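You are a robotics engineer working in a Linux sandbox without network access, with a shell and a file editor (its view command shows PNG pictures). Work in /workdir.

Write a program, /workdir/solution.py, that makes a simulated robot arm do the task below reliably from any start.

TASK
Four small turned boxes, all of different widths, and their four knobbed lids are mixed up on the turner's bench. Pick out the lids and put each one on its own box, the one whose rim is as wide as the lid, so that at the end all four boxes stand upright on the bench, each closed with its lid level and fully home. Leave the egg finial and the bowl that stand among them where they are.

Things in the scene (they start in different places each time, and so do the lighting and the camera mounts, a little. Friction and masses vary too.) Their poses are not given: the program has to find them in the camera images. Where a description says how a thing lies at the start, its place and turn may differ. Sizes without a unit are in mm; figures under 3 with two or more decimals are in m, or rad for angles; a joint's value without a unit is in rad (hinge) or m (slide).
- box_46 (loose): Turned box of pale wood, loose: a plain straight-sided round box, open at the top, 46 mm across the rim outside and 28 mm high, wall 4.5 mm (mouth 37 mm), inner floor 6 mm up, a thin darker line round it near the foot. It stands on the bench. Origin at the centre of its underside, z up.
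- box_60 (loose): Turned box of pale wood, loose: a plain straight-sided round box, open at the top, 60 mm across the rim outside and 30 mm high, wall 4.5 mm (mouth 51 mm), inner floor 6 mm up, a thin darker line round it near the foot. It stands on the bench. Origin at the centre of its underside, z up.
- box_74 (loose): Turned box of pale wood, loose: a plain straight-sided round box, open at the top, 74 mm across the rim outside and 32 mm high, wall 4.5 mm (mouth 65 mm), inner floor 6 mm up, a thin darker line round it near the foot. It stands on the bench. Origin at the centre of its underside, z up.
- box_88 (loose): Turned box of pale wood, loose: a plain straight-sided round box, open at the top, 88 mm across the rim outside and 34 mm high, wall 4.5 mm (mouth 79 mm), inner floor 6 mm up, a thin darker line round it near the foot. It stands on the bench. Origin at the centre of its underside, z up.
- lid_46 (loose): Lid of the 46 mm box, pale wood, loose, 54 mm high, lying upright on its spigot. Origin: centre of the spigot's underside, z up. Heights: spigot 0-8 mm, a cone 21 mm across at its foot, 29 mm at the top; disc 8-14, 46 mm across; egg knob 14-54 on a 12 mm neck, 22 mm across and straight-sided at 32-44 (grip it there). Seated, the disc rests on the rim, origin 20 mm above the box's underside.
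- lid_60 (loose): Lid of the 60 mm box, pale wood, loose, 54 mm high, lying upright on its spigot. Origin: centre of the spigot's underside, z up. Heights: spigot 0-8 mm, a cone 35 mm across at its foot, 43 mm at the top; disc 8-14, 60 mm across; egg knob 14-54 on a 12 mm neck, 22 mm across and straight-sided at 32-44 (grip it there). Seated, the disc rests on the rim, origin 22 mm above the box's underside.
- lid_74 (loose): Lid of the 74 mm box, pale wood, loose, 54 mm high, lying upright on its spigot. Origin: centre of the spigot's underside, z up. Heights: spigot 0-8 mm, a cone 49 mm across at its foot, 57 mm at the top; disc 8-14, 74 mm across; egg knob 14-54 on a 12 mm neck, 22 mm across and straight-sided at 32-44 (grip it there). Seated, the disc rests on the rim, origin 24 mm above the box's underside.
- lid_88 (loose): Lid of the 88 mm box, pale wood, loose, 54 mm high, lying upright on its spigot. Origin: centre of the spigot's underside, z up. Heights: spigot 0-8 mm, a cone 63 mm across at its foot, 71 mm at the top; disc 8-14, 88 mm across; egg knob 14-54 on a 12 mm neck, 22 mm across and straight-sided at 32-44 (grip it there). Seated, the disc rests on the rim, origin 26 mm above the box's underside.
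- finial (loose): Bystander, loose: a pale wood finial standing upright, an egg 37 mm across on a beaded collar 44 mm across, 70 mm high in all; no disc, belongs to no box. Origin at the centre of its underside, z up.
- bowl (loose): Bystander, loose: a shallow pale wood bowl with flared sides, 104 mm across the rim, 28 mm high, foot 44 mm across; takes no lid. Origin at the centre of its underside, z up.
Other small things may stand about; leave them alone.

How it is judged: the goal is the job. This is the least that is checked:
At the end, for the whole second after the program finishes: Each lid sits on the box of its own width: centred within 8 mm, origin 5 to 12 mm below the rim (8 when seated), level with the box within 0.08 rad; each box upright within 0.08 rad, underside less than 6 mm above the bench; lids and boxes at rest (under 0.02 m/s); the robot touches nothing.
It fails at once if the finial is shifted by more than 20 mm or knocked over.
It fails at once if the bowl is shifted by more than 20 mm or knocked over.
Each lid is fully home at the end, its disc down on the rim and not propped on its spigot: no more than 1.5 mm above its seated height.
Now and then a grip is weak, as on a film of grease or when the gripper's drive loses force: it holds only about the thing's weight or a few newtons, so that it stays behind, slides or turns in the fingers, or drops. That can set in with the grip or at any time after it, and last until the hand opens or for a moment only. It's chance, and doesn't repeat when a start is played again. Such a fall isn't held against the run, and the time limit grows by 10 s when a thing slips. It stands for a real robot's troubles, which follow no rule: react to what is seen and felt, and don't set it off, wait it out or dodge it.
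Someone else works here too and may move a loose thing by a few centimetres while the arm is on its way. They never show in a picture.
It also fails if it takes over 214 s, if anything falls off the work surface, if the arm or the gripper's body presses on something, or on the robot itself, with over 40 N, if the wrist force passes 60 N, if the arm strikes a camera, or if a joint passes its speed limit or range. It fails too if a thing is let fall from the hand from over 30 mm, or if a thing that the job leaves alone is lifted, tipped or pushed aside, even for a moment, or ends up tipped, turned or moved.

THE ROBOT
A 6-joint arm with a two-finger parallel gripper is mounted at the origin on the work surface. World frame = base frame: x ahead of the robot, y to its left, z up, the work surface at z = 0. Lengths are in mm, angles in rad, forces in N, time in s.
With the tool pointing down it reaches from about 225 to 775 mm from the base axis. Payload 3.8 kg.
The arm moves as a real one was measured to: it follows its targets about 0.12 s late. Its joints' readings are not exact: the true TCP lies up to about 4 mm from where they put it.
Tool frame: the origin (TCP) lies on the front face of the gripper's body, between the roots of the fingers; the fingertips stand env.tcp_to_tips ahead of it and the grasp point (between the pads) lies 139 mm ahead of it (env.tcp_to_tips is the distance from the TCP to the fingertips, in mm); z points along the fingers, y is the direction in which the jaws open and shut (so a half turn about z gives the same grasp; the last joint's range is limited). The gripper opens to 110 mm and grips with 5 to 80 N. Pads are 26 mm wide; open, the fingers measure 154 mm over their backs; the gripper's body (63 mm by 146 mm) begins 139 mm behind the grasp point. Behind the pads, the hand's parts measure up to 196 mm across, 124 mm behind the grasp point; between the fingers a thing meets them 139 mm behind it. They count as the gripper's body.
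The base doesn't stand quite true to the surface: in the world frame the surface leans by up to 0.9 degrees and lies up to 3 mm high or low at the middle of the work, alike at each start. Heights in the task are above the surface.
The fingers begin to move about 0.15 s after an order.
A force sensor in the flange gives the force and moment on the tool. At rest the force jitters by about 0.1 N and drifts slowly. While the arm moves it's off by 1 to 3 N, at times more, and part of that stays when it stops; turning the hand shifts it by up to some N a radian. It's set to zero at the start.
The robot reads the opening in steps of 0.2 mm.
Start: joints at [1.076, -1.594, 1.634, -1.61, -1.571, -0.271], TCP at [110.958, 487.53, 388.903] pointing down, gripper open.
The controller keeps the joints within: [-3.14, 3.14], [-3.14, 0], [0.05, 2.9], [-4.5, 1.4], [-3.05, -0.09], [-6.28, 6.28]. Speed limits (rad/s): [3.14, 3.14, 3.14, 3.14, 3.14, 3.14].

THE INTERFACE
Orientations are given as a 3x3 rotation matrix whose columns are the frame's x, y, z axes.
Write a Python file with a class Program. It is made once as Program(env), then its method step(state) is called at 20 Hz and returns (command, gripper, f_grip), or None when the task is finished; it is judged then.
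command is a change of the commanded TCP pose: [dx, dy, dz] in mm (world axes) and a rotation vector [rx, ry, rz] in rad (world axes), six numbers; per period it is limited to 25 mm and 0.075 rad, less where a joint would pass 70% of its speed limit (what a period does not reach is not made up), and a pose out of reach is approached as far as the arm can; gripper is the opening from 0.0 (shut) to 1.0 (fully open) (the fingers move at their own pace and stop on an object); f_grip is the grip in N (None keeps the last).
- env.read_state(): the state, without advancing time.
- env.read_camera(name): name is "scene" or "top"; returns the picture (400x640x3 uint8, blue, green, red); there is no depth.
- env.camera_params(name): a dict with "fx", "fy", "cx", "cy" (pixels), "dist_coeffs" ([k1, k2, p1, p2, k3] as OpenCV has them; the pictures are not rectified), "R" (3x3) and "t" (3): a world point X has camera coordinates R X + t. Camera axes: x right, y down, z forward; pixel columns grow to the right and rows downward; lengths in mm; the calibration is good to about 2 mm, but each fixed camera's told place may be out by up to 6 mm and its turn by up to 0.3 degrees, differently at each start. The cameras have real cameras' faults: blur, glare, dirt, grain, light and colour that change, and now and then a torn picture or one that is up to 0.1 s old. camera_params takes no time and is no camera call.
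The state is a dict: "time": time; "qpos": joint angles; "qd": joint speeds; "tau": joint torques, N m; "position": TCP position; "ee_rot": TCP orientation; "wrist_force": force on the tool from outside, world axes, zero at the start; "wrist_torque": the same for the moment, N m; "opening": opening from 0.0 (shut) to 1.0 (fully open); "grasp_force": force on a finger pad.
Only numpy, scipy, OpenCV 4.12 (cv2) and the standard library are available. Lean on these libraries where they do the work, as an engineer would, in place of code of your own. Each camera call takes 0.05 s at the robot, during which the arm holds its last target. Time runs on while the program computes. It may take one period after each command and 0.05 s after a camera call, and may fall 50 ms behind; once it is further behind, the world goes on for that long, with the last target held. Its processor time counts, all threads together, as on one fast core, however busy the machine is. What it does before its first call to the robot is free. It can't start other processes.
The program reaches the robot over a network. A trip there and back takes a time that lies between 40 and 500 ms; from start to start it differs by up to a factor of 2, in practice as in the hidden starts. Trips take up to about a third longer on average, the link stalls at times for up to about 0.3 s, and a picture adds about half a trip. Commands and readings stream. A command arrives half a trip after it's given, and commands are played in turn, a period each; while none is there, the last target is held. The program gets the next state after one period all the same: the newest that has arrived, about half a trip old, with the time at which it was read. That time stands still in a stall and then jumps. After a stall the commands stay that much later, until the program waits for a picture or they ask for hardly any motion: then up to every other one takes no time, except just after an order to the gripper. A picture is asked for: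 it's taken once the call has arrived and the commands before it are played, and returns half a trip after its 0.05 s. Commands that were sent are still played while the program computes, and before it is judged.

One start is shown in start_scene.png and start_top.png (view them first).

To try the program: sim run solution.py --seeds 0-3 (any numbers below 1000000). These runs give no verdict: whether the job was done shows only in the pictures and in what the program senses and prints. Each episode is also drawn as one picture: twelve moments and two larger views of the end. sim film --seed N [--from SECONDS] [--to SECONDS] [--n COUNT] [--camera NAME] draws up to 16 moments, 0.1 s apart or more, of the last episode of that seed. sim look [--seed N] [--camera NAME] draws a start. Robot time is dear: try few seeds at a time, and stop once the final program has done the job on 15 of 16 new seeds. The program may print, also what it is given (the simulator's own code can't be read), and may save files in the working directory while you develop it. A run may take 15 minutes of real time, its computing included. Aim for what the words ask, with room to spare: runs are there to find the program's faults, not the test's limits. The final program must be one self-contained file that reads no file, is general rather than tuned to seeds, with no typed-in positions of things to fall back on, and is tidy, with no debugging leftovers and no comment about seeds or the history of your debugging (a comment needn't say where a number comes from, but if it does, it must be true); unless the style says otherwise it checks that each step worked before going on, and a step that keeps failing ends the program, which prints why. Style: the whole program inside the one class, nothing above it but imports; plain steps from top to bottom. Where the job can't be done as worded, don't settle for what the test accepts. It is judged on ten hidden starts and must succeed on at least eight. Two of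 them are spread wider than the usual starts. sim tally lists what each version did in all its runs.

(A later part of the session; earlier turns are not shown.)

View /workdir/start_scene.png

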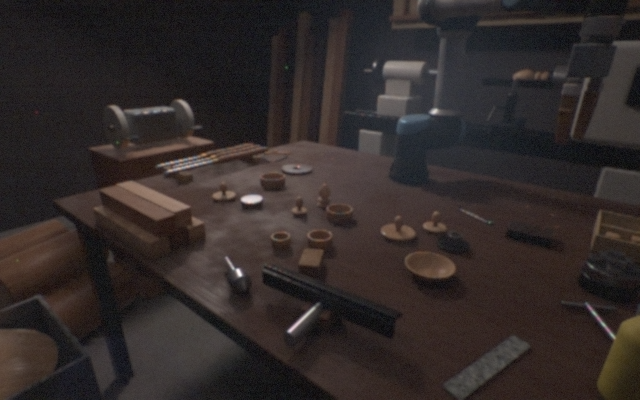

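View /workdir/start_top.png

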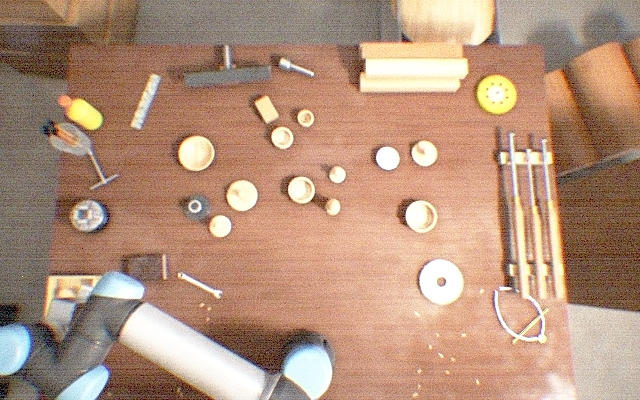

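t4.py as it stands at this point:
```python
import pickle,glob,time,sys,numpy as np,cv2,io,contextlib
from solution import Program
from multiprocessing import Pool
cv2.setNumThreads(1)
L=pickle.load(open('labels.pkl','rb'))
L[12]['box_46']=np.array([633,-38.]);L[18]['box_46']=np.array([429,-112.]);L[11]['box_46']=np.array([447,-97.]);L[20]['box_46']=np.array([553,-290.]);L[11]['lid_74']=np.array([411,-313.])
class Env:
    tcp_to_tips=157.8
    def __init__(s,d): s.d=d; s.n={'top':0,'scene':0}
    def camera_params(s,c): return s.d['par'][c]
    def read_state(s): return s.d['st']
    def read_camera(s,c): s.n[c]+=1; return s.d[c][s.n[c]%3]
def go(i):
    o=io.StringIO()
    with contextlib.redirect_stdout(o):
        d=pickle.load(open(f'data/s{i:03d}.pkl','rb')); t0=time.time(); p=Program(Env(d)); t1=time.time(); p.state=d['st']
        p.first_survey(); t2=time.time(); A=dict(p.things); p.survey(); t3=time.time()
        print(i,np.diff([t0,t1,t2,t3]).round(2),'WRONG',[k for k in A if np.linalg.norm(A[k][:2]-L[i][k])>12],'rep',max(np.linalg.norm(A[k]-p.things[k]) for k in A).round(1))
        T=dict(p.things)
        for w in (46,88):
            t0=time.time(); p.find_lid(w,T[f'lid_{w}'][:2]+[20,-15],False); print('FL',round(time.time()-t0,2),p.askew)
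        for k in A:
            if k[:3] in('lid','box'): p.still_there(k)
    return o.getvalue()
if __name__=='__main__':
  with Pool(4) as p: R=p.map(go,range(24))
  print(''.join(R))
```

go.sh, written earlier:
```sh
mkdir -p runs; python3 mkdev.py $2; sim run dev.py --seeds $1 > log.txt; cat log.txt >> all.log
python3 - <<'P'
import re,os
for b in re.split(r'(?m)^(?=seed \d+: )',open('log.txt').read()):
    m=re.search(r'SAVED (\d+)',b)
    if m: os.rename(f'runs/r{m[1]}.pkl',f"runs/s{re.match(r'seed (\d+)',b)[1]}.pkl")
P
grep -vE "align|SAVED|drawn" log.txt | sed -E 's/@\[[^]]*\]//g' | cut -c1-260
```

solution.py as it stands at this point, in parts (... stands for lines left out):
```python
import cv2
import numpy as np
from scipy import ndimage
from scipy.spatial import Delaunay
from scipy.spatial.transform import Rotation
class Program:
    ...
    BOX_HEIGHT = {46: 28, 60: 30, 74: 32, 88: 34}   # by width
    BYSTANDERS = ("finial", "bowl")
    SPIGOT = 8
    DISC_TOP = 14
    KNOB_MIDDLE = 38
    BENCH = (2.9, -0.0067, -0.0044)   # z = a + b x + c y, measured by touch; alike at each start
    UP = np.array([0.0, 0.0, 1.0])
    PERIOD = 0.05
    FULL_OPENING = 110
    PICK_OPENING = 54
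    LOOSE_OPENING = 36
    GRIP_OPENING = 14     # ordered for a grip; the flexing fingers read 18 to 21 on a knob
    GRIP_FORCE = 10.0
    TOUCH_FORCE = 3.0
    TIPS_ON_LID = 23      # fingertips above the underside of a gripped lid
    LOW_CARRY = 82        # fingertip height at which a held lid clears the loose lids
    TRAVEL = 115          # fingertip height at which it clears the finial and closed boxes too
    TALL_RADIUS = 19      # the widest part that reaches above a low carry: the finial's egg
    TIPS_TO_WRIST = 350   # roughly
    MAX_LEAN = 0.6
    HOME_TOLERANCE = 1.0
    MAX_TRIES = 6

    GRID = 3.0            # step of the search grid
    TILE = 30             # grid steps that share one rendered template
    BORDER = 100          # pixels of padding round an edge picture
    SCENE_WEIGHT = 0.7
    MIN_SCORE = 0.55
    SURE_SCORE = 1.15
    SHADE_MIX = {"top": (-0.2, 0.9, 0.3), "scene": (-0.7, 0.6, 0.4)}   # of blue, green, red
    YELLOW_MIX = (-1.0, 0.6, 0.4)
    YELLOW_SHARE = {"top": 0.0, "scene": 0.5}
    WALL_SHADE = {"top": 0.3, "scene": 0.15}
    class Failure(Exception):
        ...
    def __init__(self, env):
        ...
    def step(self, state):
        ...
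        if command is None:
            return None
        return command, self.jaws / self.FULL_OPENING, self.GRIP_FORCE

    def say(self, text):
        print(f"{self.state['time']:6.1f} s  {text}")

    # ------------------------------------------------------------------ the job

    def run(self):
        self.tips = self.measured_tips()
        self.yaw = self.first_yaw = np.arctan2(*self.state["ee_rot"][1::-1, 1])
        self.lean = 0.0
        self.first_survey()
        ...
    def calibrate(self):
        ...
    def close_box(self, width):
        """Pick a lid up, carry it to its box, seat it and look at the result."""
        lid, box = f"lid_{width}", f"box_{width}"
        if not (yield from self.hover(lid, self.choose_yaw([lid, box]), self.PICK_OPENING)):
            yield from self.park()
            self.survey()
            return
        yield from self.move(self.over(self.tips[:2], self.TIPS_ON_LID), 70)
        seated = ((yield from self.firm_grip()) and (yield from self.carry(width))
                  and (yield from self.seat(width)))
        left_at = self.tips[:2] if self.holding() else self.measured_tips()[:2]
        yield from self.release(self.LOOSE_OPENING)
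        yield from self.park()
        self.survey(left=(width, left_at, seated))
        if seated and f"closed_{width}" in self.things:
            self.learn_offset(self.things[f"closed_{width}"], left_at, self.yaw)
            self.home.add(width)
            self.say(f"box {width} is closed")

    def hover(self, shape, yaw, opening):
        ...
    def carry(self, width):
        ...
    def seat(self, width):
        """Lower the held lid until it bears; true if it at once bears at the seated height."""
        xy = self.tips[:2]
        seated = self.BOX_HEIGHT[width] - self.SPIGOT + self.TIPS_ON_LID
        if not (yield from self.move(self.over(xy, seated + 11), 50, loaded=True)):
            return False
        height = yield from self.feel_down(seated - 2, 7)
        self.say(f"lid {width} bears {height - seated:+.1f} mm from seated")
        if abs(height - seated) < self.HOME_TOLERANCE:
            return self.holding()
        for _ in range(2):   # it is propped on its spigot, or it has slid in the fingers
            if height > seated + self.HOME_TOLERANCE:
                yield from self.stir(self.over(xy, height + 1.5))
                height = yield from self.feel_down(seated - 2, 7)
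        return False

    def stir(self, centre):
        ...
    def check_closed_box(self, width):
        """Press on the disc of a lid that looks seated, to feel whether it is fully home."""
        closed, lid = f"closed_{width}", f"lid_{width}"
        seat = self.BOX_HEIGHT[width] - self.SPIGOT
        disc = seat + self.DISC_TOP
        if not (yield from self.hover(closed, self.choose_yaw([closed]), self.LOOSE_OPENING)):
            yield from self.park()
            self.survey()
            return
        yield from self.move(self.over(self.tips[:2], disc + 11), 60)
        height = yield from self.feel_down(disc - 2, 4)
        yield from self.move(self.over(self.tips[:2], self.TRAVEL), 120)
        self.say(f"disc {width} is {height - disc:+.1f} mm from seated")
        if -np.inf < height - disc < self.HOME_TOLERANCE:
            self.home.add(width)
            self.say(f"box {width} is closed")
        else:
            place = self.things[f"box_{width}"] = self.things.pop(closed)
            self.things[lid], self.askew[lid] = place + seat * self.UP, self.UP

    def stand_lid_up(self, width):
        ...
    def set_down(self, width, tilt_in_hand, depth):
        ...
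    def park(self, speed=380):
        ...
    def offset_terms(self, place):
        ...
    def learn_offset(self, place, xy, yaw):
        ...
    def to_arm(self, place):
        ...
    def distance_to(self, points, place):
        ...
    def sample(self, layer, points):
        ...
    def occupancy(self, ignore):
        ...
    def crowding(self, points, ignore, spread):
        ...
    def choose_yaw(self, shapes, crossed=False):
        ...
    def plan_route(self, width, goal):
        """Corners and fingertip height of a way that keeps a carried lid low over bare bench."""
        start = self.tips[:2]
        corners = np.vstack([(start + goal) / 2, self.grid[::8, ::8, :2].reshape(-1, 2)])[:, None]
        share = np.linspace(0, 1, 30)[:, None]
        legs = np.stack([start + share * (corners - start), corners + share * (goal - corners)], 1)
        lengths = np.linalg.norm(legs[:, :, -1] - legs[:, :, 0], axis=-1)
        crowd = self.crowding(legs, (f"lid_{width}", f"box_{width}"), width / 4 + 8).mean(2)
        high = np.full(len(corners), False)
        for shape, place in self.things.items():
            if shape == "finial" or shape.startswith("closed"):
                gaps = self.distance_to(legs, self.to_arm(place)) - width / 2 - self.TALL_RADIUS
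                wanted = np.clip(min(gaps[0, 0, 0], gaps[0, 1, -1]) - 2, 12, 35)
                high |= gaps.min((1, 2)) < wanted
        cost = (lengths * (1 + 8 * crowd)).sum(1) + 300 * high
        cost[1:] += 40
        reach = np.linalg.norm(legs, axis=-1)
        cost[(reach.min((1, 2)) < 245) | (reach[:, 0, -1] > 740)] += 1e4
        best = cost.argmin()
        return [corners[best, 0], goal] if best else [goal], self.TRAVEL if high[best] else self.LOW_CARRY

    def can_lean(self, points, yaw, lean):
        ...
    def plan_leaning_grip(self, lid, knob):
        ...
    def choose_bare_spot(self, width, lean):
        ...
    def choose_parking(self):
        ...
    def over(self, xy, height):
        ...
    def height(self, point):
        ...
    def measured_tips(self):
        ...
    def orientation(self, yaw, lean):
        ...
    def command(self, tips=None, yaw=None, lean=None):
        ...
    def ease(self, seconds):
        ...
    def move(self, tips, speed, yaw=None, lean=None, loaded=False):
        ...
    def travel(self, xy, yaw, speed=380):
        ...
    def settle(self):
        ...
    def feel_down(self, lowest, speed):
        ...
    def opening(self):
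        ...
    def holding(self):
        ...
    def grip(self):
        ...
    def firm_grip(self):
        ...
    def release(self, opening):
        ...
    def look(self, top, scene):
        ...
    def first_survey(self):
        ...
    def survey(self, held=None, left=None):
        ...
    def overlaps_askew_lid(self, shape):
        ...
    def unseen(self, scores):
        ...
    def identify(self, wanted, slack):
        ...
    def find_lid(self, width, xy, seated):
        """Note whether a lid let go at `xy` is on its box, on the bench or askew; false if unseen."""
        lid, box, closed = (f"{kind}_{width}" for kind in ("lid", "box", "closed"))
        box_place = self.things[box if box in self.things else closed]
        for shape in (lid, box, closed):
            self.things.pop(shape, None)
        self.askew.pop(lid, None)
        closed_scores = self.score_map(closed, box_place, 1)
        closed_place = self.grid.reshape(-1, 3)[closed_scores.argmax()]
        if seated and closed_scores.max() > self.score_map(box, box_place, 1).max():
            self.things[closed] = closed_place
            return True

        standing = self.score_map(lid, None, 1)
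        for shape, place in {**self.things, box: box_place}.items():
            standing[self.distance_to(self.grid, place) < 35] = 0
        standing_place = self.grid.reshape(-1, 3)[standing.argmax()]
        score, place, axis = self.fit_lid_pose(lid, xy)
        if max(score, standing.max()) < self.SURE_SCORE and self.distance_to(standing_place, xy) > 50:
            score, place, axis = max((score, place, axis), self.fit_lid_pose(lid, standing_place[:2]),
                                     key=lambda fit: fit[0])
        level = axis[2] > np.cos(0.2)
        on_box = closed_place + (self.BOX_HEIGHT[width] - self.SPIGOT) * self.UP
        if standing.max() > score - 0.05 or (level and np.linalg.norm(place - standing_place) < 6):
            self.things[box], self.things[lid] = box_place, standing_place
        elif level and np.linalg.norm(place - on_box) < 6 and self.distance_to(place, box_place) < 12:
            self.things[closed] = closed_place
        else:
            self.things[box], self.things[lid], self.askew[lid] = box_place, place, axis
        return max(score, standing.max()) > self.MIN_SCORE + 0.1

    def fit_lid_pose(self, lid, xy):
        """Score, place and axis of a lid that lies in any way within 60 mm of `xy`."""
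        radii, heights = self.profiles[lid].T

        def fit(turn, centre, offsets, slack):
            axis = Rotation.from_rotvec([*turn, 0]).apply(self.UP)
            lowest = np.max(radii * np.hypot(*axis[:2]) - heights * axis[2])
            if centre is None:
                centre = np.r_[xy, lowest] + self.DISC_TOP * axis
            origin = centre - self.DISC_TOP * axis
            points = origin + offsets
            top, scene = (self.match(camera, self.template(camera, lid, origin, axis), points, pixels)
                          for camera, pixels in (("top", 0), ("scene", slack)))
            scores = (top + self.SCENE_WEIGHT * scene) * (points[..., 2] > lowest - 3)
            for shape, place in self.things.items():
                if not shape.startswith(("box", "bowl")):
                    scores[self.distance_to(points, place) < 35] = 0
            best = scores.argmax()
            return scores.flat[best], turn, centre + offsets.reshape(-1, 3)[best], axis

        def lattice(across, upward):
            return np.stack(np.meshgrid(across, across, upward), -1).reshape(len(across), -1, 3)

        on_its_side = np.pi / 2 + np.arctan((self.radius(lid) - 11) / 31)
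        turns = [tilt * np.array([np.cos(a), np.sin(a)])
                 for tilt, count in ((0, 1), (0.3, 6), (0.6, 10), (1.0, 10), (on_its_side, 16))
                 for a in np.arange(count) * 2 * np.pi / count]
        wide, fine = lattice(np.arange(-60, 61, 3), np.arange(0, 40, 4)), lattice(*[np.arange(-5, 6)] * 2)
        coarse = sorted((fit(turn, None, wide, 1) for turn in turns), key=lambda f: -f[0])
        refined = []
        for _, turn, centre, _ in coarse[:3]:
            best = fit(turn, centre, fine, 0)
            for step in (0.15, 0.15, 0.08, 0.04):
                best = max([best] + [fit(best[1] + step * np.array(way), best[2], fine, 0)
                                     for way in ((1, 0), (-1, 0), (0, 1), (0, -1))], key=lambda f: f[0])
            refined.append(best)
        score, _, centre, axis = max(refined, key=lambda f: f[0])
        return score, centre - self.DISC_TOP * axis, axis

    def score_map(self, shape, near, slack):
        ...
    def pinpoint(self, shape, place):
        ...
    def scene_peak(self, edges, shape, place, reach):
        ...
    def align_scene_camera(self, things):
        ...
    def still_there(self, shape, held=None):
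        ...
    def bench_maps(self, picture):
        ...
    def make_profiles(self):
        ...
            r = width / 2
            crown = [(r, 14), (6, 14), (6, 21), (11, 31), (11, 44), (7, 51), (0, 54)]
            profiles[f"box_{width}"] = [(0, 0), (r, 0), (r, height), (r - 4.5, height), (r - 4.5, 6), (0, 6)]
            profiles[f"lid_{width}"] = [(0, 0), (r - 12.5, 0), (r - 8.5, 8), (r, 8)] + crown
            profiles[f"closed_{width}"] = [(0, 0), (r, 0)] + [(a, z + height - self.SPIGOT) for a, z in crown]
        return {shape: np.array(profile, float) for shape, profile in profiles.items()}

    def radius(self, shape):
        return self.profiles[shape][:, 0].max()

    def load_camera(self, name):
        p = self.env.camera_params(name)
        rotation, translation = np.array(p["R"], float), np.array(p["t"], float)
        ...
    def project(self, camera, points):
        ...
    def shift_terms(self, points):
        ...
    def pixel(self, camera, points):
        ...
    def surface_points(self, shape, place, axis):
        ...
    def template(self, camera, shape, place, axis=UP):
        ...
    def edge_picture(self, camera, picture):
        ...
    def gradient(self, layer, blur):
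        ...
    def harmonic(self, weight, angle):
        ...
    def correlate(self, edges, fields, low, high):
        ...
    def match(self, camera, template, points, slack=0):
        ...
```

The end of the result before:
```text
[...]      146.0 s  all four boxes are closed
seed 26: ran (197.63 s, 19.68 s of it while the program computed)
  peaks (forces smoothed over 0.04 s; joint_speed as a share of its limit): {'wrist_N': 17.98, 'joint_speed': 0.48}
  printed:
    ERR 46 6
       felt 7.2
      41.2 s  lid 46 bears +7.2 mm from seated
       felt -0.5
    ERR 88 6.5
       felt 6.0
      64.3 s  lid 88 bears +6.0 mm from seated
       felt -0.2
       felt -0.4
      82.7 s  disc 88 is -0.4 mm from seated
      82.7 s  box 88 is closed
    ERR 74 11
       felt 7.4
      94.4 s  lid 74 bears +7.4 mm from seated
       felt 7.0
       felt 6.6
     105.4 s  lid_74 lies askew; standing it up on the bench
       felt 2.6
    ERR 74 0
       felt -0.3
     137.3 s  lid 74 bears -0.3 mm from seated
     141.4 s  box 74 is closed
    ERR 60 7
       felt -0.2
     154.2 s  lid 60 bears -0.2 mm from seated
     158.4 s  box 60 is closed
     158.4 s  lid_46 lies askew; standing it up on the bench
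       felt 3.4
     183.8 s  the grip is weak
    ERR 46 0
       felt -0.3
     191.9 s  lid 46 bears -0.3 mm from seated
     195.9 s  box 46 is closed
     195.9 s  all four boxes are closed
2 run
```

```bash
cd /workdir; cat > t6.py <<'E'
import pickle,sys,numpy as np,cv2
from solution import Program
cv2.setNumThreads(1)
class Env:
    tcp_to_tips=157.8
    def __init__(s,d): s.d=d; s.t=0
    def camera_params(s,c): return s.d['par'][c]
    def read_state(s): return s.d['st']
    def read_camera(s,c):
        q=[q for q in s.d['pics'] if q[1]==c and q[0]>s.t][0]; s.t=q[0]; return q[2]
crops=[]
for seed in sys.argv[1:]:
    d=pickle.load(open(f'runs/s{seed}.pkl','rb')); e=Env(d); p=Program(e); p.state=d['st']; p.first_survey()
    prev=None
    for t,th in d['hist']:
        for w in p.BOX_HEIGHT:
            c,l,b=f'closed_{w}',f'lid_{w}',f'box_{w}'
            new=prev and (c in th and c not in prev or l in th and th[l][2]>10 and prev[l][2]<10)
            if new:
                e.t=max(q[0] for q in d['pics'] if q[1]=='top' and q[0]<=t)-1.2; p.look(2,1)
                pl=th.get(c,th.get(b)); p.things={k:v for k,v in th.items() if k not in(c,l,b)}
                m=p.score_map(c,pl,1); cp=p.grid.reshape(-1,3)[m.argmax()]; s,o,a=p.fit_lid_pose(l,pl[:2])
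                print(seed,round(t),w,'closed' if c in th else 'ASKEW',f'closed {m.max():.2f} box {p.score_map(b,pl,1).max():.2f} pose {s:.2f} tilt {np.arccos(a[2]):.2f}',(o-cp-[0,0,p.BOX_HEIGHT[w]-8]).round(),np.linalg.norm(o[:2]-prev[b][:2]).round())
                if c not in th:
                    for cam in('top','scene'):
                        im=min((q for q in d['pics'] if q[1]==cam and q[0]<=t),key=lambda q:t-q[0])[2]
                        x=cv2.getRectSubPix(im,(56,56),tuple(p.pixel(cam,pl+[0,0,30]))); crops.append(cv2.resize(cv2.normalize(x,None,0,255,cv2.NORM_MINMAX),None,fx=5,fy=5,interpolation=cv2.INTER_CUBIC))
        prev=th
if crops: cv2.imwrite('z.png',np.hstack(crops))
E
python3 t6.py 26 2 & python3 - <<'E'
E
wait; cp z.png z2.png; for s in "24 25" "27 28" "29 30" "4 11"; do OMP_NUM_THREADS=1 python3 t6.py $s & done | sort; wait
```

View /workdir/z2.png

```text
26 50 46 ASKEW closed 1.15 box 1.05 pose 1.25 tilt 0.23 [-3.  0. -1.] 7.0
26 73 88 closed closed 1.32 box 0.90 pose 1.40 tilt 0.05 [-0.  0. -1.] 9.0
26 105 74 ASKEW closed 1.04 box 0.67 pose 1.16 tilt 0.26 [-2. -2.  4.] 16.0
26 141 74 closed closed 1.29 box 0.93 pose 1.27 tilt 0.05 [-2.  0. -0.] 1.0
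26 158 60 closed closed 1.28 box 0.99 pose 1.36 tilt 0.03 [-2.  2. -0.] 4.0
26 196 46 closed closed 1.15 box 1.01 pose 1.29 tilt 0.19 [-3. -1. -0.] 2.0
2 51 88 closed closed 1.27 box 0.91 pose 1.32 tilt 0.08 [ 3. -3. -3.] 7.0
2 71 74 ASKEW closed 0.93 box 0.62 pose 1.32 tilt 0.40 [ 2. -4.  5.] 22.0
2 110 74 closed closed 1.27 box 0.89 pose 1.31 tilt 0.09 [ 3. -3. -3.] 4.0
2 130 60 closed closed 1.15 box 0.86 pose 1.21 tilt 0.09 [ 1. -1. -4.] 6.0
2 146 46 closed closed 1.26 box 1.14 pose 1.32 tilt 0.11 [ 0. -3. -3.] 5.0
11 108 46 closed closed 1.04 box 0.98 pose 1.10 tilt 0.01 [ 0. -1. -2.] 1.0
11 47 88 closed closed 1.19 box 0.93 pose 1.18 tilt 0.08 [-1. -1. -3.] 2.0
11 62 74 closed closed 1.06 box 0.85 pose 1.19 tilt 0.08 [ 1.  2. -0.] 2.0
11 91 60 closed closed 1.22 box 0.91 pose 1.34 tilt 0.01 [-1. -1. -0.] 1.0
24 104 46 closed closed 1.19 box 0.96 pose 1.29 tilt 0.03 [-1. -2. -3.] 1.0
24 44 88 closed closed 1.41 box 0.91 pose 1.46 tilt 0.04 [ 0. -0. -1.] 2.0
24 65 74 closed closed 1.27 box 0.97 pose 1.35 tilt 0.07 [ 0. -3. -3.] 1.0
24 85 60 closed closed 1.35 box 0.90 pose 1.45 tilt 0.00 [-0. -0. -3.] 1.0
25 45 88 closed closed 1.28 box 0.83 pose 1.36 tilt 0.05 [-3. -1. -0.] 2.0
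25 63 74 closed closed 1.23 box 0.83 pose 1.31 tilt 0.01 [-0. -0. -1.] 1.0
25 82 60 closed closed 1.12 box 0.88 pose 1.24 tilt 0.03 [ 1.  1. -3.] 0.0
25 98 46 closed closed 1.07 box 0.93 pose 1.14 tilt 0.03 [-2. -1. -2.] 1.0
27 116 46 closed closed 1.22 box 0.99 pose 1.28 tilt 0.08 [-2.  2. -3.] 0.0
27 50 88 closed closed 1.35 box 0.84 pose 1.43 tilt 0.00 [ 0.  2. -2.] 1.0
27 70 74 closed closed 1.28 box 0.76 pose 1.31 tilt 0.08 [ 0.  2. -1.] 2.0
27 93 60 closed closed 1.25 box 0.94 pose 1.36 tilt 0.00 [ 1. -0. -3.] 1.0
28 101 46 closed closed 1.03 box 0.90 pose 1.10 tilt 0.11 [-0. -1. -4.] 3.0
28 46 88 closed closed 1.35 box 0.90 pose 1.37 tilt 0.00 [ 0.  1. -2.] 1.0
28 64 74 closed closed 1.21 box 0.80 pose 1.32 tilt 0.08 [ 1.  2. -2.] 2.0
28 82 60 closed closed 1.29 box 0.89 pose 1.40 tilt 0.04 [-3. -0. -2.] 2.0
29 100 46 closed closed 1.24 box 0.98 pose 1.25 tilt 0.04 [-0. -0. -2.] 1.0
29 42 88 closed closed 1.39 box 0.92 pose 1.40 tilt 0.05 [ 1. -0. -2.] 1.0
29 61 74 closed closed 1.32 box 0.89 pose 1.40 tilt 0.04 [-2. -0. -3.] 1.0
29 83 60 closed closed 1.24 box 0.85 pose 1.34 tilt 0.07 [-0. -1. -3.] 1.0
30 114 46 closed closed 1.08 box 0.88 pose 1.22 tilt 0.16 [ 0.  3. -0.] 2.0
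30 51 88 closed closed 1.27 box 0.80 pose 1.45 tilt 0.04 [-2. -2.  0.] 1.0
30 71 74 closed closed 1.21 box 0.75 pose 1.37 tilt 0.07 [-3. -1.  1.] 1.0
30 93 60 closed closed 1.32 box 0.86 pose 1.45 tilt 0.05 [-1. -1. -1.] 2.0
4 106 60 closed closed 1.21 box 0.78 pose 1.32 tilt 0.04 [-0.  0. -2.] 3.0
4 125 46 closed closed 1.16 box 0.93 pose 1.31 tilt 0.11 [ 2. -1. -1.] 3.0
4 56 88 closed closed 1.24 box 0.75 pose 1.39 tilt 0.00 [ 2. -3. -0.] 3.0
4 75 74 closed closed 1.27 box 0.82 pose 1.40 tilt 0.08 [ 0. -3. -2.] 3.0
```

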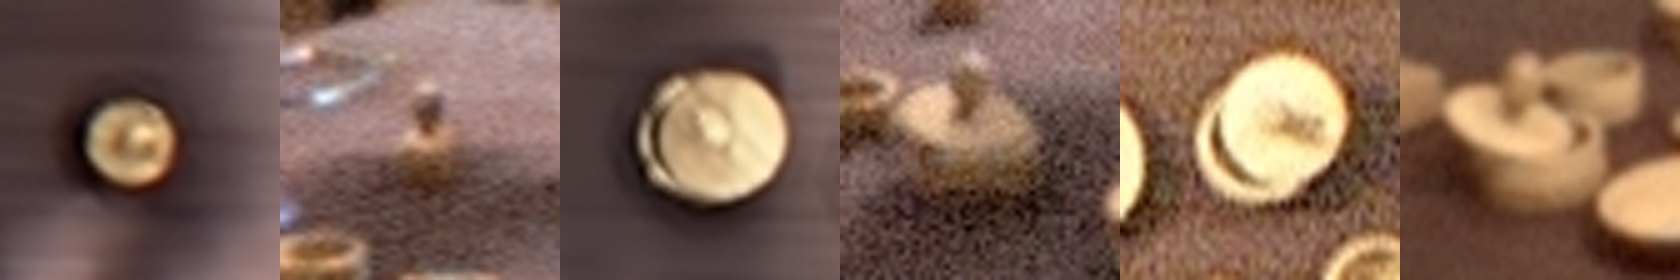

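```bash
cd /workdir; python3 - <<'E'
s=open('solution.py').read()
s=s.replace("""        lid, box = f"lid_{width}", f"box_{width}"
        if not (yield from self.hover(lid""","""        lid, box, closed = self.shapes_of(width)
        if not (yield from self.hover(lid""")
s=s.replace("""        if seated and f"closed_{width}" in self.things:
            self.learn_offset(self.things[f"closed_{width}"], left_at, self.yaw)
            self.home.add(width)
            self.say(f"box {width} is closed")
""","""        if seated and closed in self.things:
            _, place, axis = self.fit_lid_pose(width, left_at)
            if self.looks_seated(width, self.things[closed], place, axis):
                self.learn_offset(self.things[closed], left_at, self.yaw)
                self.home.add(width)
                self.say(f"box {width} is closed")
""")
s=s.replace("""        closed, lid = f"closed_{width}", f"lid_{width}"
""","""        lid, box, closed = self.shapes_of(width)
""").replace("""        if not (yield from self.hover(closed, self.choose_yaw([closed]), self.LOOSE_OPENING)):""","""        opening = min(width - 10, self.PICK_OPENING)
        if not (yield from self.hover(closed, self.choose_yaw([closed]), opening)):""").replace("""place = self.things[f"box_{width}"] = self.things.pop(closed)""","place = self.things[box] = self.things.pop(closed)")
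s=s.replace("""        lid, box, closed = (f"{kind}_{width}" for kind in ("lid", "box", "closed"))
""","""        lid, box, closed = self.shapes_of(width)
""")
s=s.replace("self.fit_lid_pose(lid, ","self.fit_lid_pose(width, ").replace("def fit_lid_pose(self, lid, xy):","def fit_lid_pose(self, width, xy):").replace('''of `xy`."""
        radii, heights = self.profiles[lid].T
''','''of `xy`."""
        lid = f"lid_{width}"
        radii, heights = self.profiles[lid].T
        taken = [place for shape, place in self.things.items()
                 if not shape.startswith(("box", "bowl", f"closed_{width}"))]
''').replace("""            for shape, place in self.things.items():
                if not shape.startswith(("box", "bowl")):
                    scores[self.distance_to(points, place) < 35] = 0
""","""            for place in taken:
                scores[self.distance_to(points, place) < 35] = 0
""")
old=s[s.index("        level = axis[2] > np.cos(0.2)"):s.index("            self.things[closed] = closed_place\n        else:")]
s=s.replace(old,'''        upright = axis[2] > np.cos(0.2) and np.linalg.norm(place - standing_place) < 6
        if upright or standing.max() > score - 0.05:
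            self.things[box], self.things[lid] = box_place, standing_place
        elif self.looks_seated(width, closed_place, place, axis) and self.distance_to(place, box_place) < 12:
''')
s=s.replace("    def fit_lid_pose(",'''    def looks_seated(self, width, box_place, lid_place, axis):
        """Whether a lid's pose is the seated one, within what the cameras can tell."""
        rise = lid_place[2] - (self.BOX_HEIGHT[width] - self.SPIGOT)
        edge_rise = np.hypot(*axis[:2]) * width / 2
        return self.distance_to(lid_place, box_place) < 6 and -7 < rise < 2.5 and edge_rise < 7

    def fit_lid_pose(''')
s=s.replace("    def radius(self, shape):",'''    def shapes_of(self, width):
        return f"lid_{width}", f"box_{width}", f"closed_{width}"

    def radius(self, shape):''')
s=s.replace("""        self.say(f"lid {width} bears {height - seated:+.1f} mm from seated")""","""        self.report_touch(f"lid {width}", height - seated)""").replace("""        self.say(f"disc {width} is {height - disc:+.1f} mm from seated")""","""        self.report_touch(f"the disc of lid {width}", height - disc)""")
s=s.replace("    # ------------------------------------------------------------------ the job",'''    def report_touch(self, what, excess):
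        self.say(f"{what}: " + ("nothing felt" if excess == -np.inf else f"{excess:+.1f} mm from seated"))

    # ------------------------------------------------------------------ the job''')
open('solution.py','w').write(s)
E
awk 'length>110{print FNR": "length}' solution.py; python3 -m pyflakes solution.py 2>/dev/null; md5sum solution.py; sim run solution.py --seeds 100-107 | tee f1.log | grep -v "is closed"
```

```text
3fe5ccbe7273ee75eee089868269999f  solution.py
seed 100: ran (147.18 s, 16.77 s of it while the program computed)
  peaks (forces smoothed over 0.04 s; joint_speed as a share of its limit): {'wrist_N': 22.13, 'joint_speed': 0.4}
  printed:
      40.5 s  box_88 seems to have been moved
      53.5 s  lid 88: -0.2 mm from seated
      77.6 s  lid 74: -0.2 mm from seated
      97.3 s  lid 60: -0.3 mm from seated
     120.6 s  lid 46: +2.2 mm from seated
     145.4 s  the disc of lid 46: -1.5 mm from seated
     145.4 s  all four boxes are closed
seed 101: ran (112.06 s, 15.36 s of it while the program computed)
  peaks (forces smoothed over 0.04 s; joint_speed as a share of its limit): {'wrist_N': 16.94, 'joint_speed': 0.49}
  printed:
      42.2 s  lid 88: -0.1 mm from seated
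      60.8 s  lid 74: -0.4 mm from seated
      82.3 s  lid 60: +0.0 mm from seated
      94.3 s  the grip is weak
     104.3 s  lid 46: -0.1 mm from seated
     109.3 s  all four boxes are closed
seed 102: ran (114.15 s, 15.08 s of it while the program computed)
  peaks (forces smoothed over 0.04 s; joint_speed as a share of its limit): {'wrist_N': 16.73, 'joint_speed': 0.4}; upsets: ['lid_46 was moved 26 mm at 56.3 s']
  printed:
      39.8 s  lid 88: -0.1 mm from seated
      60.9 s  lid 74: -0.2 mm from seated
      83.1 s  lid 60: -0.2 mm from seated
     105.7 s  lid 46: +0.2 mm from seated
     111.3 s  all four boxes are closed
seed 103: ran (120.71 s, 15.45 s of it while the program computed)
  peaks (forces smoothed over 0.04 s; joint_speed as a share of its limit): {'wrist_N': 19.65, 'joint_speed': 0.4}; upsets: ['lid_46 was moved 18 mm at 35.5 s']
  printed:
      39.9 s  lid 88: +2.8 mm from seated
      61.5 s  the disc of lid 88: -0.4 mm from seated
      76.6 s  lid 74: -0.3 mm from seated
      95.8 s  lid 60: -0.3 mm from seated
     113.6 s  lid 46: -0.3 mm from seated
     118.0 s  all four boxes are closed
seed 104: ran (139.85 s, 17.74 s of it while the program computed)
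  peaks (forces smoothed over 0.04 s; joint_speed as a share of its limit): {'wrist_N': 15.8, 'joint_speed': 0.4}
  printed:
      37.1 s  the lid has slipped out of the fingers
      56.7 s  lid 88: -0.5 mm from seated
      77.9 s  lid 74: -0.4 mm from seated
     100.1 s  lid 60: nothing felt
     115.9 s  the disc of lid 60: -1.2 mm from seated
     122.4 s  the grip is weak
     131.8 s  lid 46: -0.2 mm from seated
     137.1 s  all four boxes are closed
seed 105: ran (112.12 s, 16.15 s of it while the program computed)
  peaks (forces smoothed over 0.04 s; joint_speed as a share of its limit): {'wrist_N': 15.27, 'joint_speed': 0.51}; upsets: ['lid_46 was moved 29 mm at 15.6 s']
  printed:
      43.8 s  lid 88: -0.3 mm from seated
      64.5 s  lid 74: -0.2 mm from seated
      83.7 s  lid 60: -0.2 mm from seated
     104.1 s  lid 46: -0.1 mm from seated
     109.3 s  all four boxes are closed
seed 106: ran (110.48 s, 15.28 s of it while the program computed)
  peaks (forces smoothed over 0.04 s; joint_speed as a share of its limit): {'wrist_N': 14.51, 'joint_speed': 0.54}
  printed:
      42.0 s  lid 88: -0.5 mm from seated
      60.5 s  lid 74: -0.2 mm from seated
      80.0 s  lid 60: -0.2 mm from seated
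      91.6 s  the grip is weak
     102.8 s  lid 46: -0.7 mm from seated
     107.6 s  all four boxes are closed
seed 107: ran (114.34 s, 15.05 s of it while the program computed)
  peaks (forces smoothed over 0.04 s; joint_speed as a share of its limit): {'wrist_N': 15.13, 'joint_speed': 0.4}
  printed:
      40.8 s  lid 88: -0.1 mm from seated
      60.5 s  lid 74: -0.1 mm from seated
      75.5 s  box_60 seems to have been moved
      87.2 s  lid 60: -0.3 mm from seated
     107.7 s  lid 46: +0.1 mm from seated
     111.8 s  all four boxes are closed
seed 100 drawn, picture: /workdir/pics/film_60_100.png
seed 101 drawn, picture: /workdir/pics/film_60_101.png
seed 102 drawn, picture: /workdir/pics/film_60_102.png
seed 103 drawn, picture: /workdir/pics/film_60_103.png
seed 104 drawn, picture: /workdir/pics/film_60_104.png
seed 105 drawn, picture: /workdir/pics/film_60_105.png
seed 106 drawn, picture: /workdir/pics/film_60_106.png
seed 107 drawn, picture: /workdir/pics/film_60_107.png
8 run
```

```bash
cd /workdir; python3 - <<'E'
s=open('solution.py').read()
s=s.replace("self.feel_down(disc - 2, 4)","self.feel_down(disc - 3, 4)").replace("height - disc < self.HOME_TOLERANCE","height - disc < self.DISC_TOLERANCE")
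s=s.replace("    HOME_TOLERANCE = 1.0\n","    HOME_TOLERANCE = 1.0  # for the height at which a held lid bears\n    DISC_TOLERANCE = 0.3  # tighter, as the fingertips feel a disc a little low\n")
open('solution.py','w').write(s)
E
md5sum solution.py; sim run solution.py --seeds 200-207 | tee f2.log | grep -vE "is closed|drawn"
```

```text
c6f48a3f34e5db3ffb11555453f1400e  solution.py
seed 200: ran (142.69 s, 16.38 s of it while the program computed)
  peaks (forces smoothed over 0.04 s; joint_speed as a share of its limit): {'wrist_N': 20.03, 'joint_speed': 0.46}
  printed:
      41.2 s  lid 88: +0.1 mm from seated
      59.5 s  lid 74: -0.4 mm from seated
      74.1 s  box_60 seems to have been moved
      84.5 s  lid 60: +4.0 mm from seated
     100.7 s  closed_60 seems to have been moved
     112.6 s  the disc of lid 60: -1.3 mm from seated
     124.3 s  box_46 seems to have been moved
     136.0 s  lid 46: -0.2 mm from seated
     140.1 s  all four boxes are closed
seed 201: ran (112.67 s, 14.98 s of it while the program computed)
  peaks (forces smoothed over 0.04 s; joint_speed as a share of its limit): {'wrist_N': 14.48, 'joint_speed': 0.4}
  printed:
      43.8 s  lid 88: -0.2 mm from seated
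      64.0 s  lid 74: -0.2 mm from seated
      83.6 s  lid 60: -0.1 mm from seated
     104.9 s  lid 46: -0.1 mm from seated
     109.9 s  all four boxes are closed
seed 202: ran (123.89 s, 15.14 s of it while the program computed)
  peaks (forces smoothed over 0.04 s; joint_speed as a share of its limit): {'wrist_N': 22.73, 'joint_speed': 0.48}
  printed:
      41.8 s  lid 88: +0.2 mm from seated
      62.9 s  lid 74: +0.3 mm from seated
      80.8 s  lid 60: +3.7 mm from seated
     103.0 s  the disc of lid 60: -1.3 mm from seated
     116.2 s  lid 46: -0.5 mm from seated
     121.1 s  all four boxes are closed
seed 203: ran (193.37 s, 23.71 s of it while the program computed)
  peaks (forces smoothed over 0.04 s; joint_speed as a share of its limit): {'wrist_N': 19.47, 'joint_speed': 0.51}; upsets: ['lid_46 was moved 23 mm at 119.3 s']
  printed:
      32.7 s  the lid has slipped out of the fingers
      49.9 s  lid 88: +3.4 mm from seated
      61.3 s  lid_88 lies askew; standing it up on the bench
      91.5 s  box_88 seems to have been moved
     104.0 s  lid 88: +0.1 mm from seated
     118.2 s  the disc of lid 88: -0.6 mm from seated
     133.1 s  lid 74: -0.2 mm from seated
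     150.2 s  box_60 seems to have been moved
     161.6 s  lid 60: +0.0 mm from seated
     175.1 s  box_46 seems to have been moved
     186.5 s  lid 46: -0.1 mm from seated
     190.7 s  all four boxes are closed
seed 204: ran (125.59 s, 15.68 s of it while the program computed)
  peaks (forces smoothed over 0.04 s; joint_speed as a share of its limit): {'wrist_N': 18.08, 'joint_speed': 0.47}
  printed:
      39.4 s  box_88 seems to have been moved
      53.9 s  lid 88: -0.3 mm from seated
      75.7 s  lid 74: +0.0 mm from seated
      95.9 s  lid 60: -0.2 mm from seated
     117.8 s  lid 46: -0.3 mm from seated
     122.8 s  all four boxes are closed
seed 205: ran (102.46 s, 15.43 s of it while the program computed)
  peaks (forces smoothed over 0.04 s; joint_speed as a share of its limit): {'wrist_N': 15.7, 'joint_speed': 0.4}; upsets: ['lid_46 was moved 21 mm at 13.5 s']
  printed:
      38.9 s  lid 88: -0.0 mm from seated
      56.3 s  lid 74: -0.2 mm from seated
      67.7 s  the grip is weak
      77.7 s  lid 60: +0.0 mm from seated
      95.6 s  lid 46: -0.5 mm from seated
      99.8 s  all four boxes are closed
seed 206: ran (136.42 s, 15.52 s of it while the program computed)
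  peaks (forces smoothed over 0.04 s; joint_speed as a share of its limit): {'wrist_N': 17.22, 'joint_speed': 0.43}; upsets: ['lid_46 was moved 22 mm at 38.1 s']
  printed:
      45.3 s  lid 88: -0.3 mm from seated
      58.2 s  the grip is weak
      69.7 s  lid 74: -0.2 mm from seated
      84.3 s  the disc of lid 74: -0.6 mm from seated
      93.8 s  box_60 seems to have been moved
     107.6 s  lid 60: -0.3 mm from seated
     128.8 s  lid 46: -0.2 mm from seated
     133.6 s  all four boxes are closed
seed 207: ran (111.57 s, 15.1 s of it while the program computed)
  peaks (forces smoothed over 0.04 s; joint_speed as a share of its limit): {'wrist_N': 16.27, 'joint_speed': 0.47}; upsets: ['lid_46 was moved 16 mm at 14.0 s']
  printed:
      41.6 s  lid 88: +0.0 mm from seated
      65.0 s  lid 74: -0.1 mm from seated
      86.2 s  lid 60: -0.2 mm from seated
     104.1 s  lid 46: -0.2 mm from seated
     108.8 s  all four boxes are closed
8 run
```

```bash
cd /workdir; cat > m3.py <<'E'
    def still_there(s,shape,held=None):
        n=len(s.env.pics); ref=s.ref; r=super().still_there(shape,held)
        if len(s.env.pics)>n:
            s.hist.append((s.state['time'],dict(s.things),dict(shape=shape,held=held,tips=s.tips,ref=ref,n=n,r=r,shift=s.cameras['scene']['shift'].copy())))
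        return r
    def look(s,a,b):
        super().look(a,b); s.ref=list(range(len(s.env.pics)-b,len(s.env.pics)))
    def looks_seated(s,w,b,l,a):
        r=super().looks_seated(w,b,l,a); print('   LS',w,(l-b-[0,0,s.BOX_HEIGHT[w]-8]).round(1),np.hypot(*a[:2]).round(2),r); return r
E
bash go.sh 200,203,206,204 m3.py | grep -v "is closed"
cat > t7.py <<'E'
import pickle,sys,numpy as np,cv2
from t4 import Env
from solution import Program
def load(seed):
    d=pickle.load(open(f'runs/s{seed}.pkl','rb'))
    p=Program.__new__(Program); p.env=Env(d); p.cameras={n:p.load_camera(n) for n in('top','scene')}; p.profiles=p.make_profiles()
    return d,p
if __name__=='__main__':
  rows=[]
  for seed in sys.argv[1:]:
    d,p=load(seed)
    for h in d['hist']:
        if len(h)==3 and not h[2]['r']:
            m=h[2]; p.cameras['scene']['shift']=m['shift']; pl=h[1][m['shape']]
            ims=[np.mean([d['pics'][i][2] for i in m['ref']],0,dtype='f4'),d['pics'][m['n']][2].astype('f4')]
            print(seed,m['shape'],[p.scene_peak(p.edge_picture('scene',i),m['shape'],pl,3) for i in ims])
            rows.append(np.vstack([cv2.resize(cv2.normalize(cv2.getRectSubPix(i.astype('u1'),(64,64),tuple(p.pixel('scene',pl+[0,0,35]))),None,0,255,cv2.NORM_MINMAX),None,fx=4,fy=4,interpolation=cv2.INTER_CUBIC) for i in ims]))
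  cv2.imwrite('z.png',np.hstack(rows))
E
python3 t7.py 200 203 204 206
```

View /workdir/z.png

```text
seed 200: ran (147.84 s, 17.63 s of it while the program computed)
  peaks (forces smoothed over 0.04 s; joint_speed as a share of its limit): {'wrist_N': 20.31, 'joint_speed': 0.46}
  printed:
      41.0 s  lid 88: +0.2 mm from seated
       LS 88 [-1.3 -1.7 -0.3] 0.05 True
      59.3 s  lid 74: -0.2 mm from seated
       LS 74 [-0.7  0.1 -6.3] 0.12 True
      73.9 s  box_60 seems to have been moved
      84.0 s  lid 60: +5.8 mm from seated
       LS 60 [-3.6 -0.4 -3.8] 0.16 True
     106.7 s  the disc of lid 60: -0.9 mm from seated
     118.4 s  box_46 seems to have been moved
     131.2 s  lid 46: nothing felt
       LS 46 [-1.7 -1.5 -0.4] 0.13 True
     146.3 s  the disc of lid 46: -1.5 mm from seated
     146.3 s  all four boxes are closed
seed 203: ran (154.12 s, 18.39 s of it while the program computed)
  peaks (forces smoothed over 0.04 s; joint_speed as a share of its limit): {'wrist_N': 15.66, 'joint_speed': 0.5}; upsets: ['lid_46 was moved 23 mm at 53.5 s']
  printed:
      38.4 s  lid 88: -0.1 mm from seated
       LS 88 [-1.7 -1.   4.1] 0.09 False
      52.4 s  the disc of lid 88: -0.1 mm from seated
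      63.5 s  box_74 seems to have been moved
      75.6 s  lid 74: -0.1 mm from seated
       LS 74 [-0.7  0.1 -1. ] 0.0 True
      92.7 s  box_60 seems to have been moved
     104.3 s  lid 60: +0.0 mm from seated
       LS 60 [ 0.3 -1.1 -0.8] 0.15 True
     118.3 s  box_46 seems to have been moved
     130.8 s  lid 46: nothing felt
       LS 46 [-1.9 -3.7  1.8] 0.21 True
     140.4 s  closed_46 seems to have been moved
     152.5 s  the disc of lid 46: -1.1 mm from seated
     152.5 s  all four boxes are closed
seed 206: ran (125.67 s, 15.86 s of it while the program computed)
  peaks (forces smoothed over 0.04 s; joint_speed as a share of its limit): {'wrist_N': 16.12, 'joint_speed': 0.48}; upsets: ['lid_46 was moved 22 mm at 37.7 s']
  printed:
      44.9 s  lid 88: -0.3 mm from seated
       LS 88 [ 0.5 -0.6 -2.9] 0.09 True
      67.1 s  lid 74: -0.2 mm from seated
       LS 74 [-0.6 -1.2 -6.4] 0.05 True
      82.9 s  box_60 seems to have been moved
      96.7 s  lid 60: -0.2 mm from seated
       LS 60 [-0.3 -0.5 -0.4] 0.03 True
     118.0 s  lid 46: -0.1 mm from seated
       LS 46 [ 3.7  2.3 -0.9] 0.3 True
     122.8 s  all four boxes are closed
seed 204: ran (125.71 s, 16.19 s of it while the program computed)
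  peaks (forces smoothed over 0.04 s; joint_speed as a share of its limit): {'wrist_N': 16.32, 'joint_speed': 0.47}
  printed:
      39.4 s  box_88 seems to have been moved
      53.9 s  lid 88: -0.3 mm from seated
       LS 88 [ 0.1 -0.2 -1. ] 0.0 True
      75.7 s  lid 74: +0.1 mm from seated
       LS 74 [ 0.6  0.1 -1.4] 0.03 True
      96.0 s  lid 60: -0.1 mm from seated
       LS 60 [ 0.7  0.7 -2. ] 0.0 True
     117.9 s  lid 46: -0.4 mm from seated
       LS 46 [ 0.4  0.5 -1. ] 0.0 True
     123.0 s  all four boxes are closed
4 run
200 box_60 [(array([ 0.00170189, -0.24807799]), 0.4796937108039856), (array([-0.59829811, -0.64807799]), 0.10263995081186295)]
200 box_46 [(array([-0.0470944 , -0.15235197]), 0.24050840735435486), (array([-0.2470944 , -0.15235197]), 0.11952213197946548)]
203 box_74 [(array([ 0.20978949, -0.41471908]), 0.1107563003897667), (array([ 0.60978949, -0.81471908]), 0.058369144797325134)]
203 box_60 [(array([ 0.36021258, -0.7475132 ]), 0.33199799060821533), (array([-1.63978742, -1.7475132 ]), 0.08180218189954758)]
203 box_46 [(array([ 0.12901864, -0.24840227]), 0.1227339655160904), (array([-1.67098136, -3.04840227]), 0.1600840836763382)]
203 closed_46 [(array([ 0.12583798, -0.24963615]), 0.1756746768951416), (array([ 3.12583798, -0.24963615]), 0.12531372904777527)]
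204 box_88 [(array([0.0280229, 0.4845605]), 0.543160080909729), (array([0.2280229, 1.0845605]), 0.2869514226913452)]
206 box_60 [(array([ 0.10598074, -0.19184514]), 0.3567572832107544), (array([ 2.90598074, -1.79184514]), 0.08157993853092194)]
```

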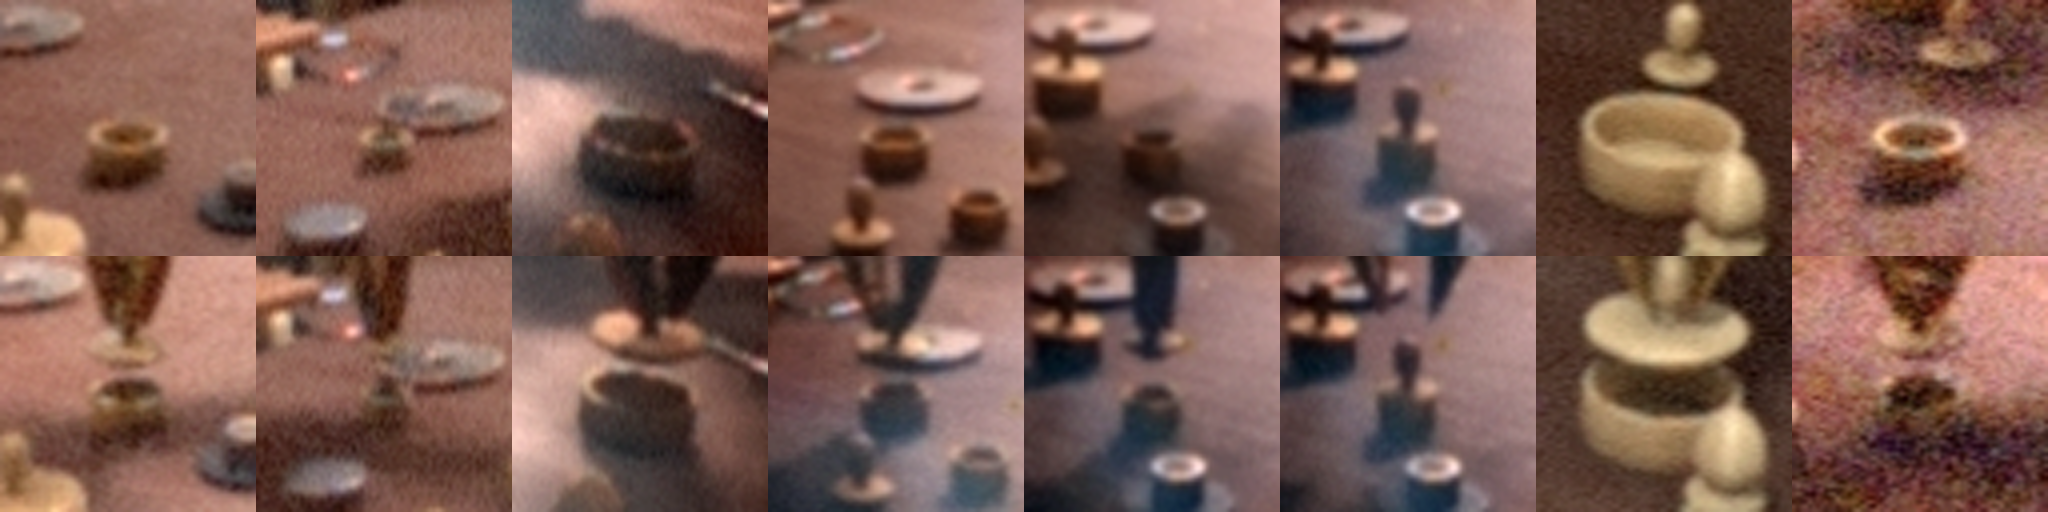

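```bash
cd /workdir; cat > t8.py <<'E'
import numpy as np,cv2,pickle
from t7 import load
def fields(p,im):
    s,a=p.gradient(im.mean(2),0.9); w=s/np.hypot(s,2*np.median(s[130:300,160:480])+.25)
    return [cv2.copyMakeBorder(p.harmonic(w,k*a),*[100]*4,cv2.BORDER_CONSTANT) for k in(1,2)]
def hull(p,sh,pl):
    o=cv2.convexHull((p.pixel('scene',p.surface_points(sh,pl,p.UP))+100).round().astype('i4'))
    m=np.zeros((600,840),'u1'); cv2.fillConvexPoly(m,o,1); return cv2.dilate(m,np.ones((3,3)))
def test(p,a,b,sh,pl,held=None,h=0):
    m=hull(p,sh,pl)
    if held: m&=1-hull(p,held,pl+[0,0,h])
    x,y,w,hh=cv2.boundingRect(m); T=[(f*m[...,None])[y:y+hh,x:x+w] for f in fields(p,a)]
    R=np.array([20,10]); S=p.correlate(fields(p,b),T,(x,y)-R,(x,y)+R+1)/sum((t**2).sum() for t in T)
    z=S[9:12,19:22].max(); c=S[10,20]; S2=S.copy(); S2[9:12,19:22]=-1
    return np.array(cv2.minMaxLoc(S)[3])-R,round(float(c),2),round(float(S2.max()),2)
for seed in(200,203,204,206):
    d,p=load(seed)
    for h in d['hist']:
        if len(h)==3:
            m=h[2]; p.cameras['scene']['shift']=m['shift']; pl=h[1][m['shape']]
            a,b=np.mean([d['pics'][i][2] for i in m['ref']],0,dtype='f4'),d['pics'][m['n']][2].astype('f4')
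            print(seed,m['shape'],m['r'],test(p,a,b,m['shape'],pl,m['held'],p.height(m['tips'])-23))
print('real shoves / removals')
for seed in(203,206):
    d,p=load(seed); H=[h for h in d['hist'] if len(h)==2]; p.cameras['scene']['shift']=[h for h in d['hist'] if len(h)==3][0][2]['shift']
    g=lambda t:[q for q in d['pics'] if q[1]=='scene' and q[0]<=t][-1][2].astype('f4')
    for (t0,A),(t1,B) in zip(H,H[1:]):
        for k in A:
            if k[:3]=='lid' and (k not in B or np.linalg.norm(A[k]-B[k])>10): print(seed,k,k in B,test(p,g(t0),g(t1),k,A[k]))
E
python3 t8.py
```

```text
200 lid_74 True (array([0, 0]), 0.74, 0.54)
200 lid_88 True (array([0, 0]), 0.82, 0.56)
200 box_88 True (array([0, 0]), 0.48, 0.38)
200 lid_74 True (array([0, 0]), 0.95, 0.73)
200 box_74 True (array([0, 0]), 0.61, 0.46)
200 lid_60 True (array([0, 0]), 0.92, 0.63)
200 box_60 False (array([1, 0]), 0.53, 0.51)
200 closed_60 True (array([0, 0]), 0.58, 0.43)
200 lid_46 True (array([0, 0]), 0.77, 0.5)
200 box_46 False (array([0, 0]), 0.54, 0.37)
200 closed_46 True (array([0, 0]), 0.83, 0.54)
203 lid_88 True (array([0, 0]), 0.94, 0.71)
203 lid_88 True (array([0, 0]), 0.94, 0.7)
203 box_88 True (array([0, 1]), 0.78, 0.65)
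203 closed_88 True (array([0, 0]), 0.77, 0.67)
203 lid_74 True (array([0, 0]), 0.97, 0.66)
203 box_74 False (array([0, 0]), 0.74, 0.61)
203 lid_60 True (array([0, 0]), 0.81, 0.57)
203 box_60 False (array([0, 0]), 0.65, 0.45)
203 lid_46 True (array([0, 0]), 0.82, 0.44)
203 box_46 False (array([0, 0]), 0.72, 0.55)
203 closed_46 False (array([0, 0]), 0.95, 0.59)
204 lid_88 True (array([0, 0]), 0.92, 0.72)
204 lid_88 True (array([0, 0]), 0.95, 0.73)
204 box_88 False (array([0, 0]), 0.77, 0.69)
204 lid_74 True (array([0, 0]), 0.96, 0.67)
204 box_74 True (array([0, 0]), 0.78, 0.65)
204 lid_60 True (array([0, 0]), 0.97, 0.68)
204 box_60 True (array([0, 0]), 0.81, 0.63)
204 lid_46 True (array([0, 0]), 0.97, 0.6)
204 box_46 True (array([0, 0]), 0.94, 0.76)
206 lid_74 True (array([0, 0]), 0.66, 0.49)
206 lid_88 True (array([0, 0]), 0.56, 0.48)
206 box_88 True (array([0, 0]), 0.56, 0.48)
206 lid_74 True (array([0, 0]), 0.6, 0.48)
206 box_74 True (array([0, 0]), 0.61, 0.48)
206 lid_60 True (array([ 0, -1]), 0.62, 0.55)
206 box_60 False (array([0, 0]), 0.29, 0.26)
206 lid_46 True (array([0, 0]), 0.75, 0.48)
206 box_46 True (array([0, 1]), 0.4, 0.32)
real shoves / removals
203 lid_88 False (array([0, 0]), 0.33, 0.28)
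203 lid_46 True (array([7, 1]), 0.11, 0.82)
203 lid_74 False (array([-1,  0]), 0.83, 0.89)
203 lid_60 False (array([0, 0]), 0.82, 0.72)
203 lid_46 False (array([0, 0]), 0.87, 0.76)
206 lid_88 False (array([16, 10]), 0.04, 0.17)
206 lid_46 True (array([7, 1]), 0.21, 0.84)
206 lid_74 False (array([-5, -2]), 0.03, 0.11)
206 lid_60 False (array([-1,  0]), 0.6, 0.61)
206 lid_46 False (array([-20,   3]), 0.03, 0.31)
```

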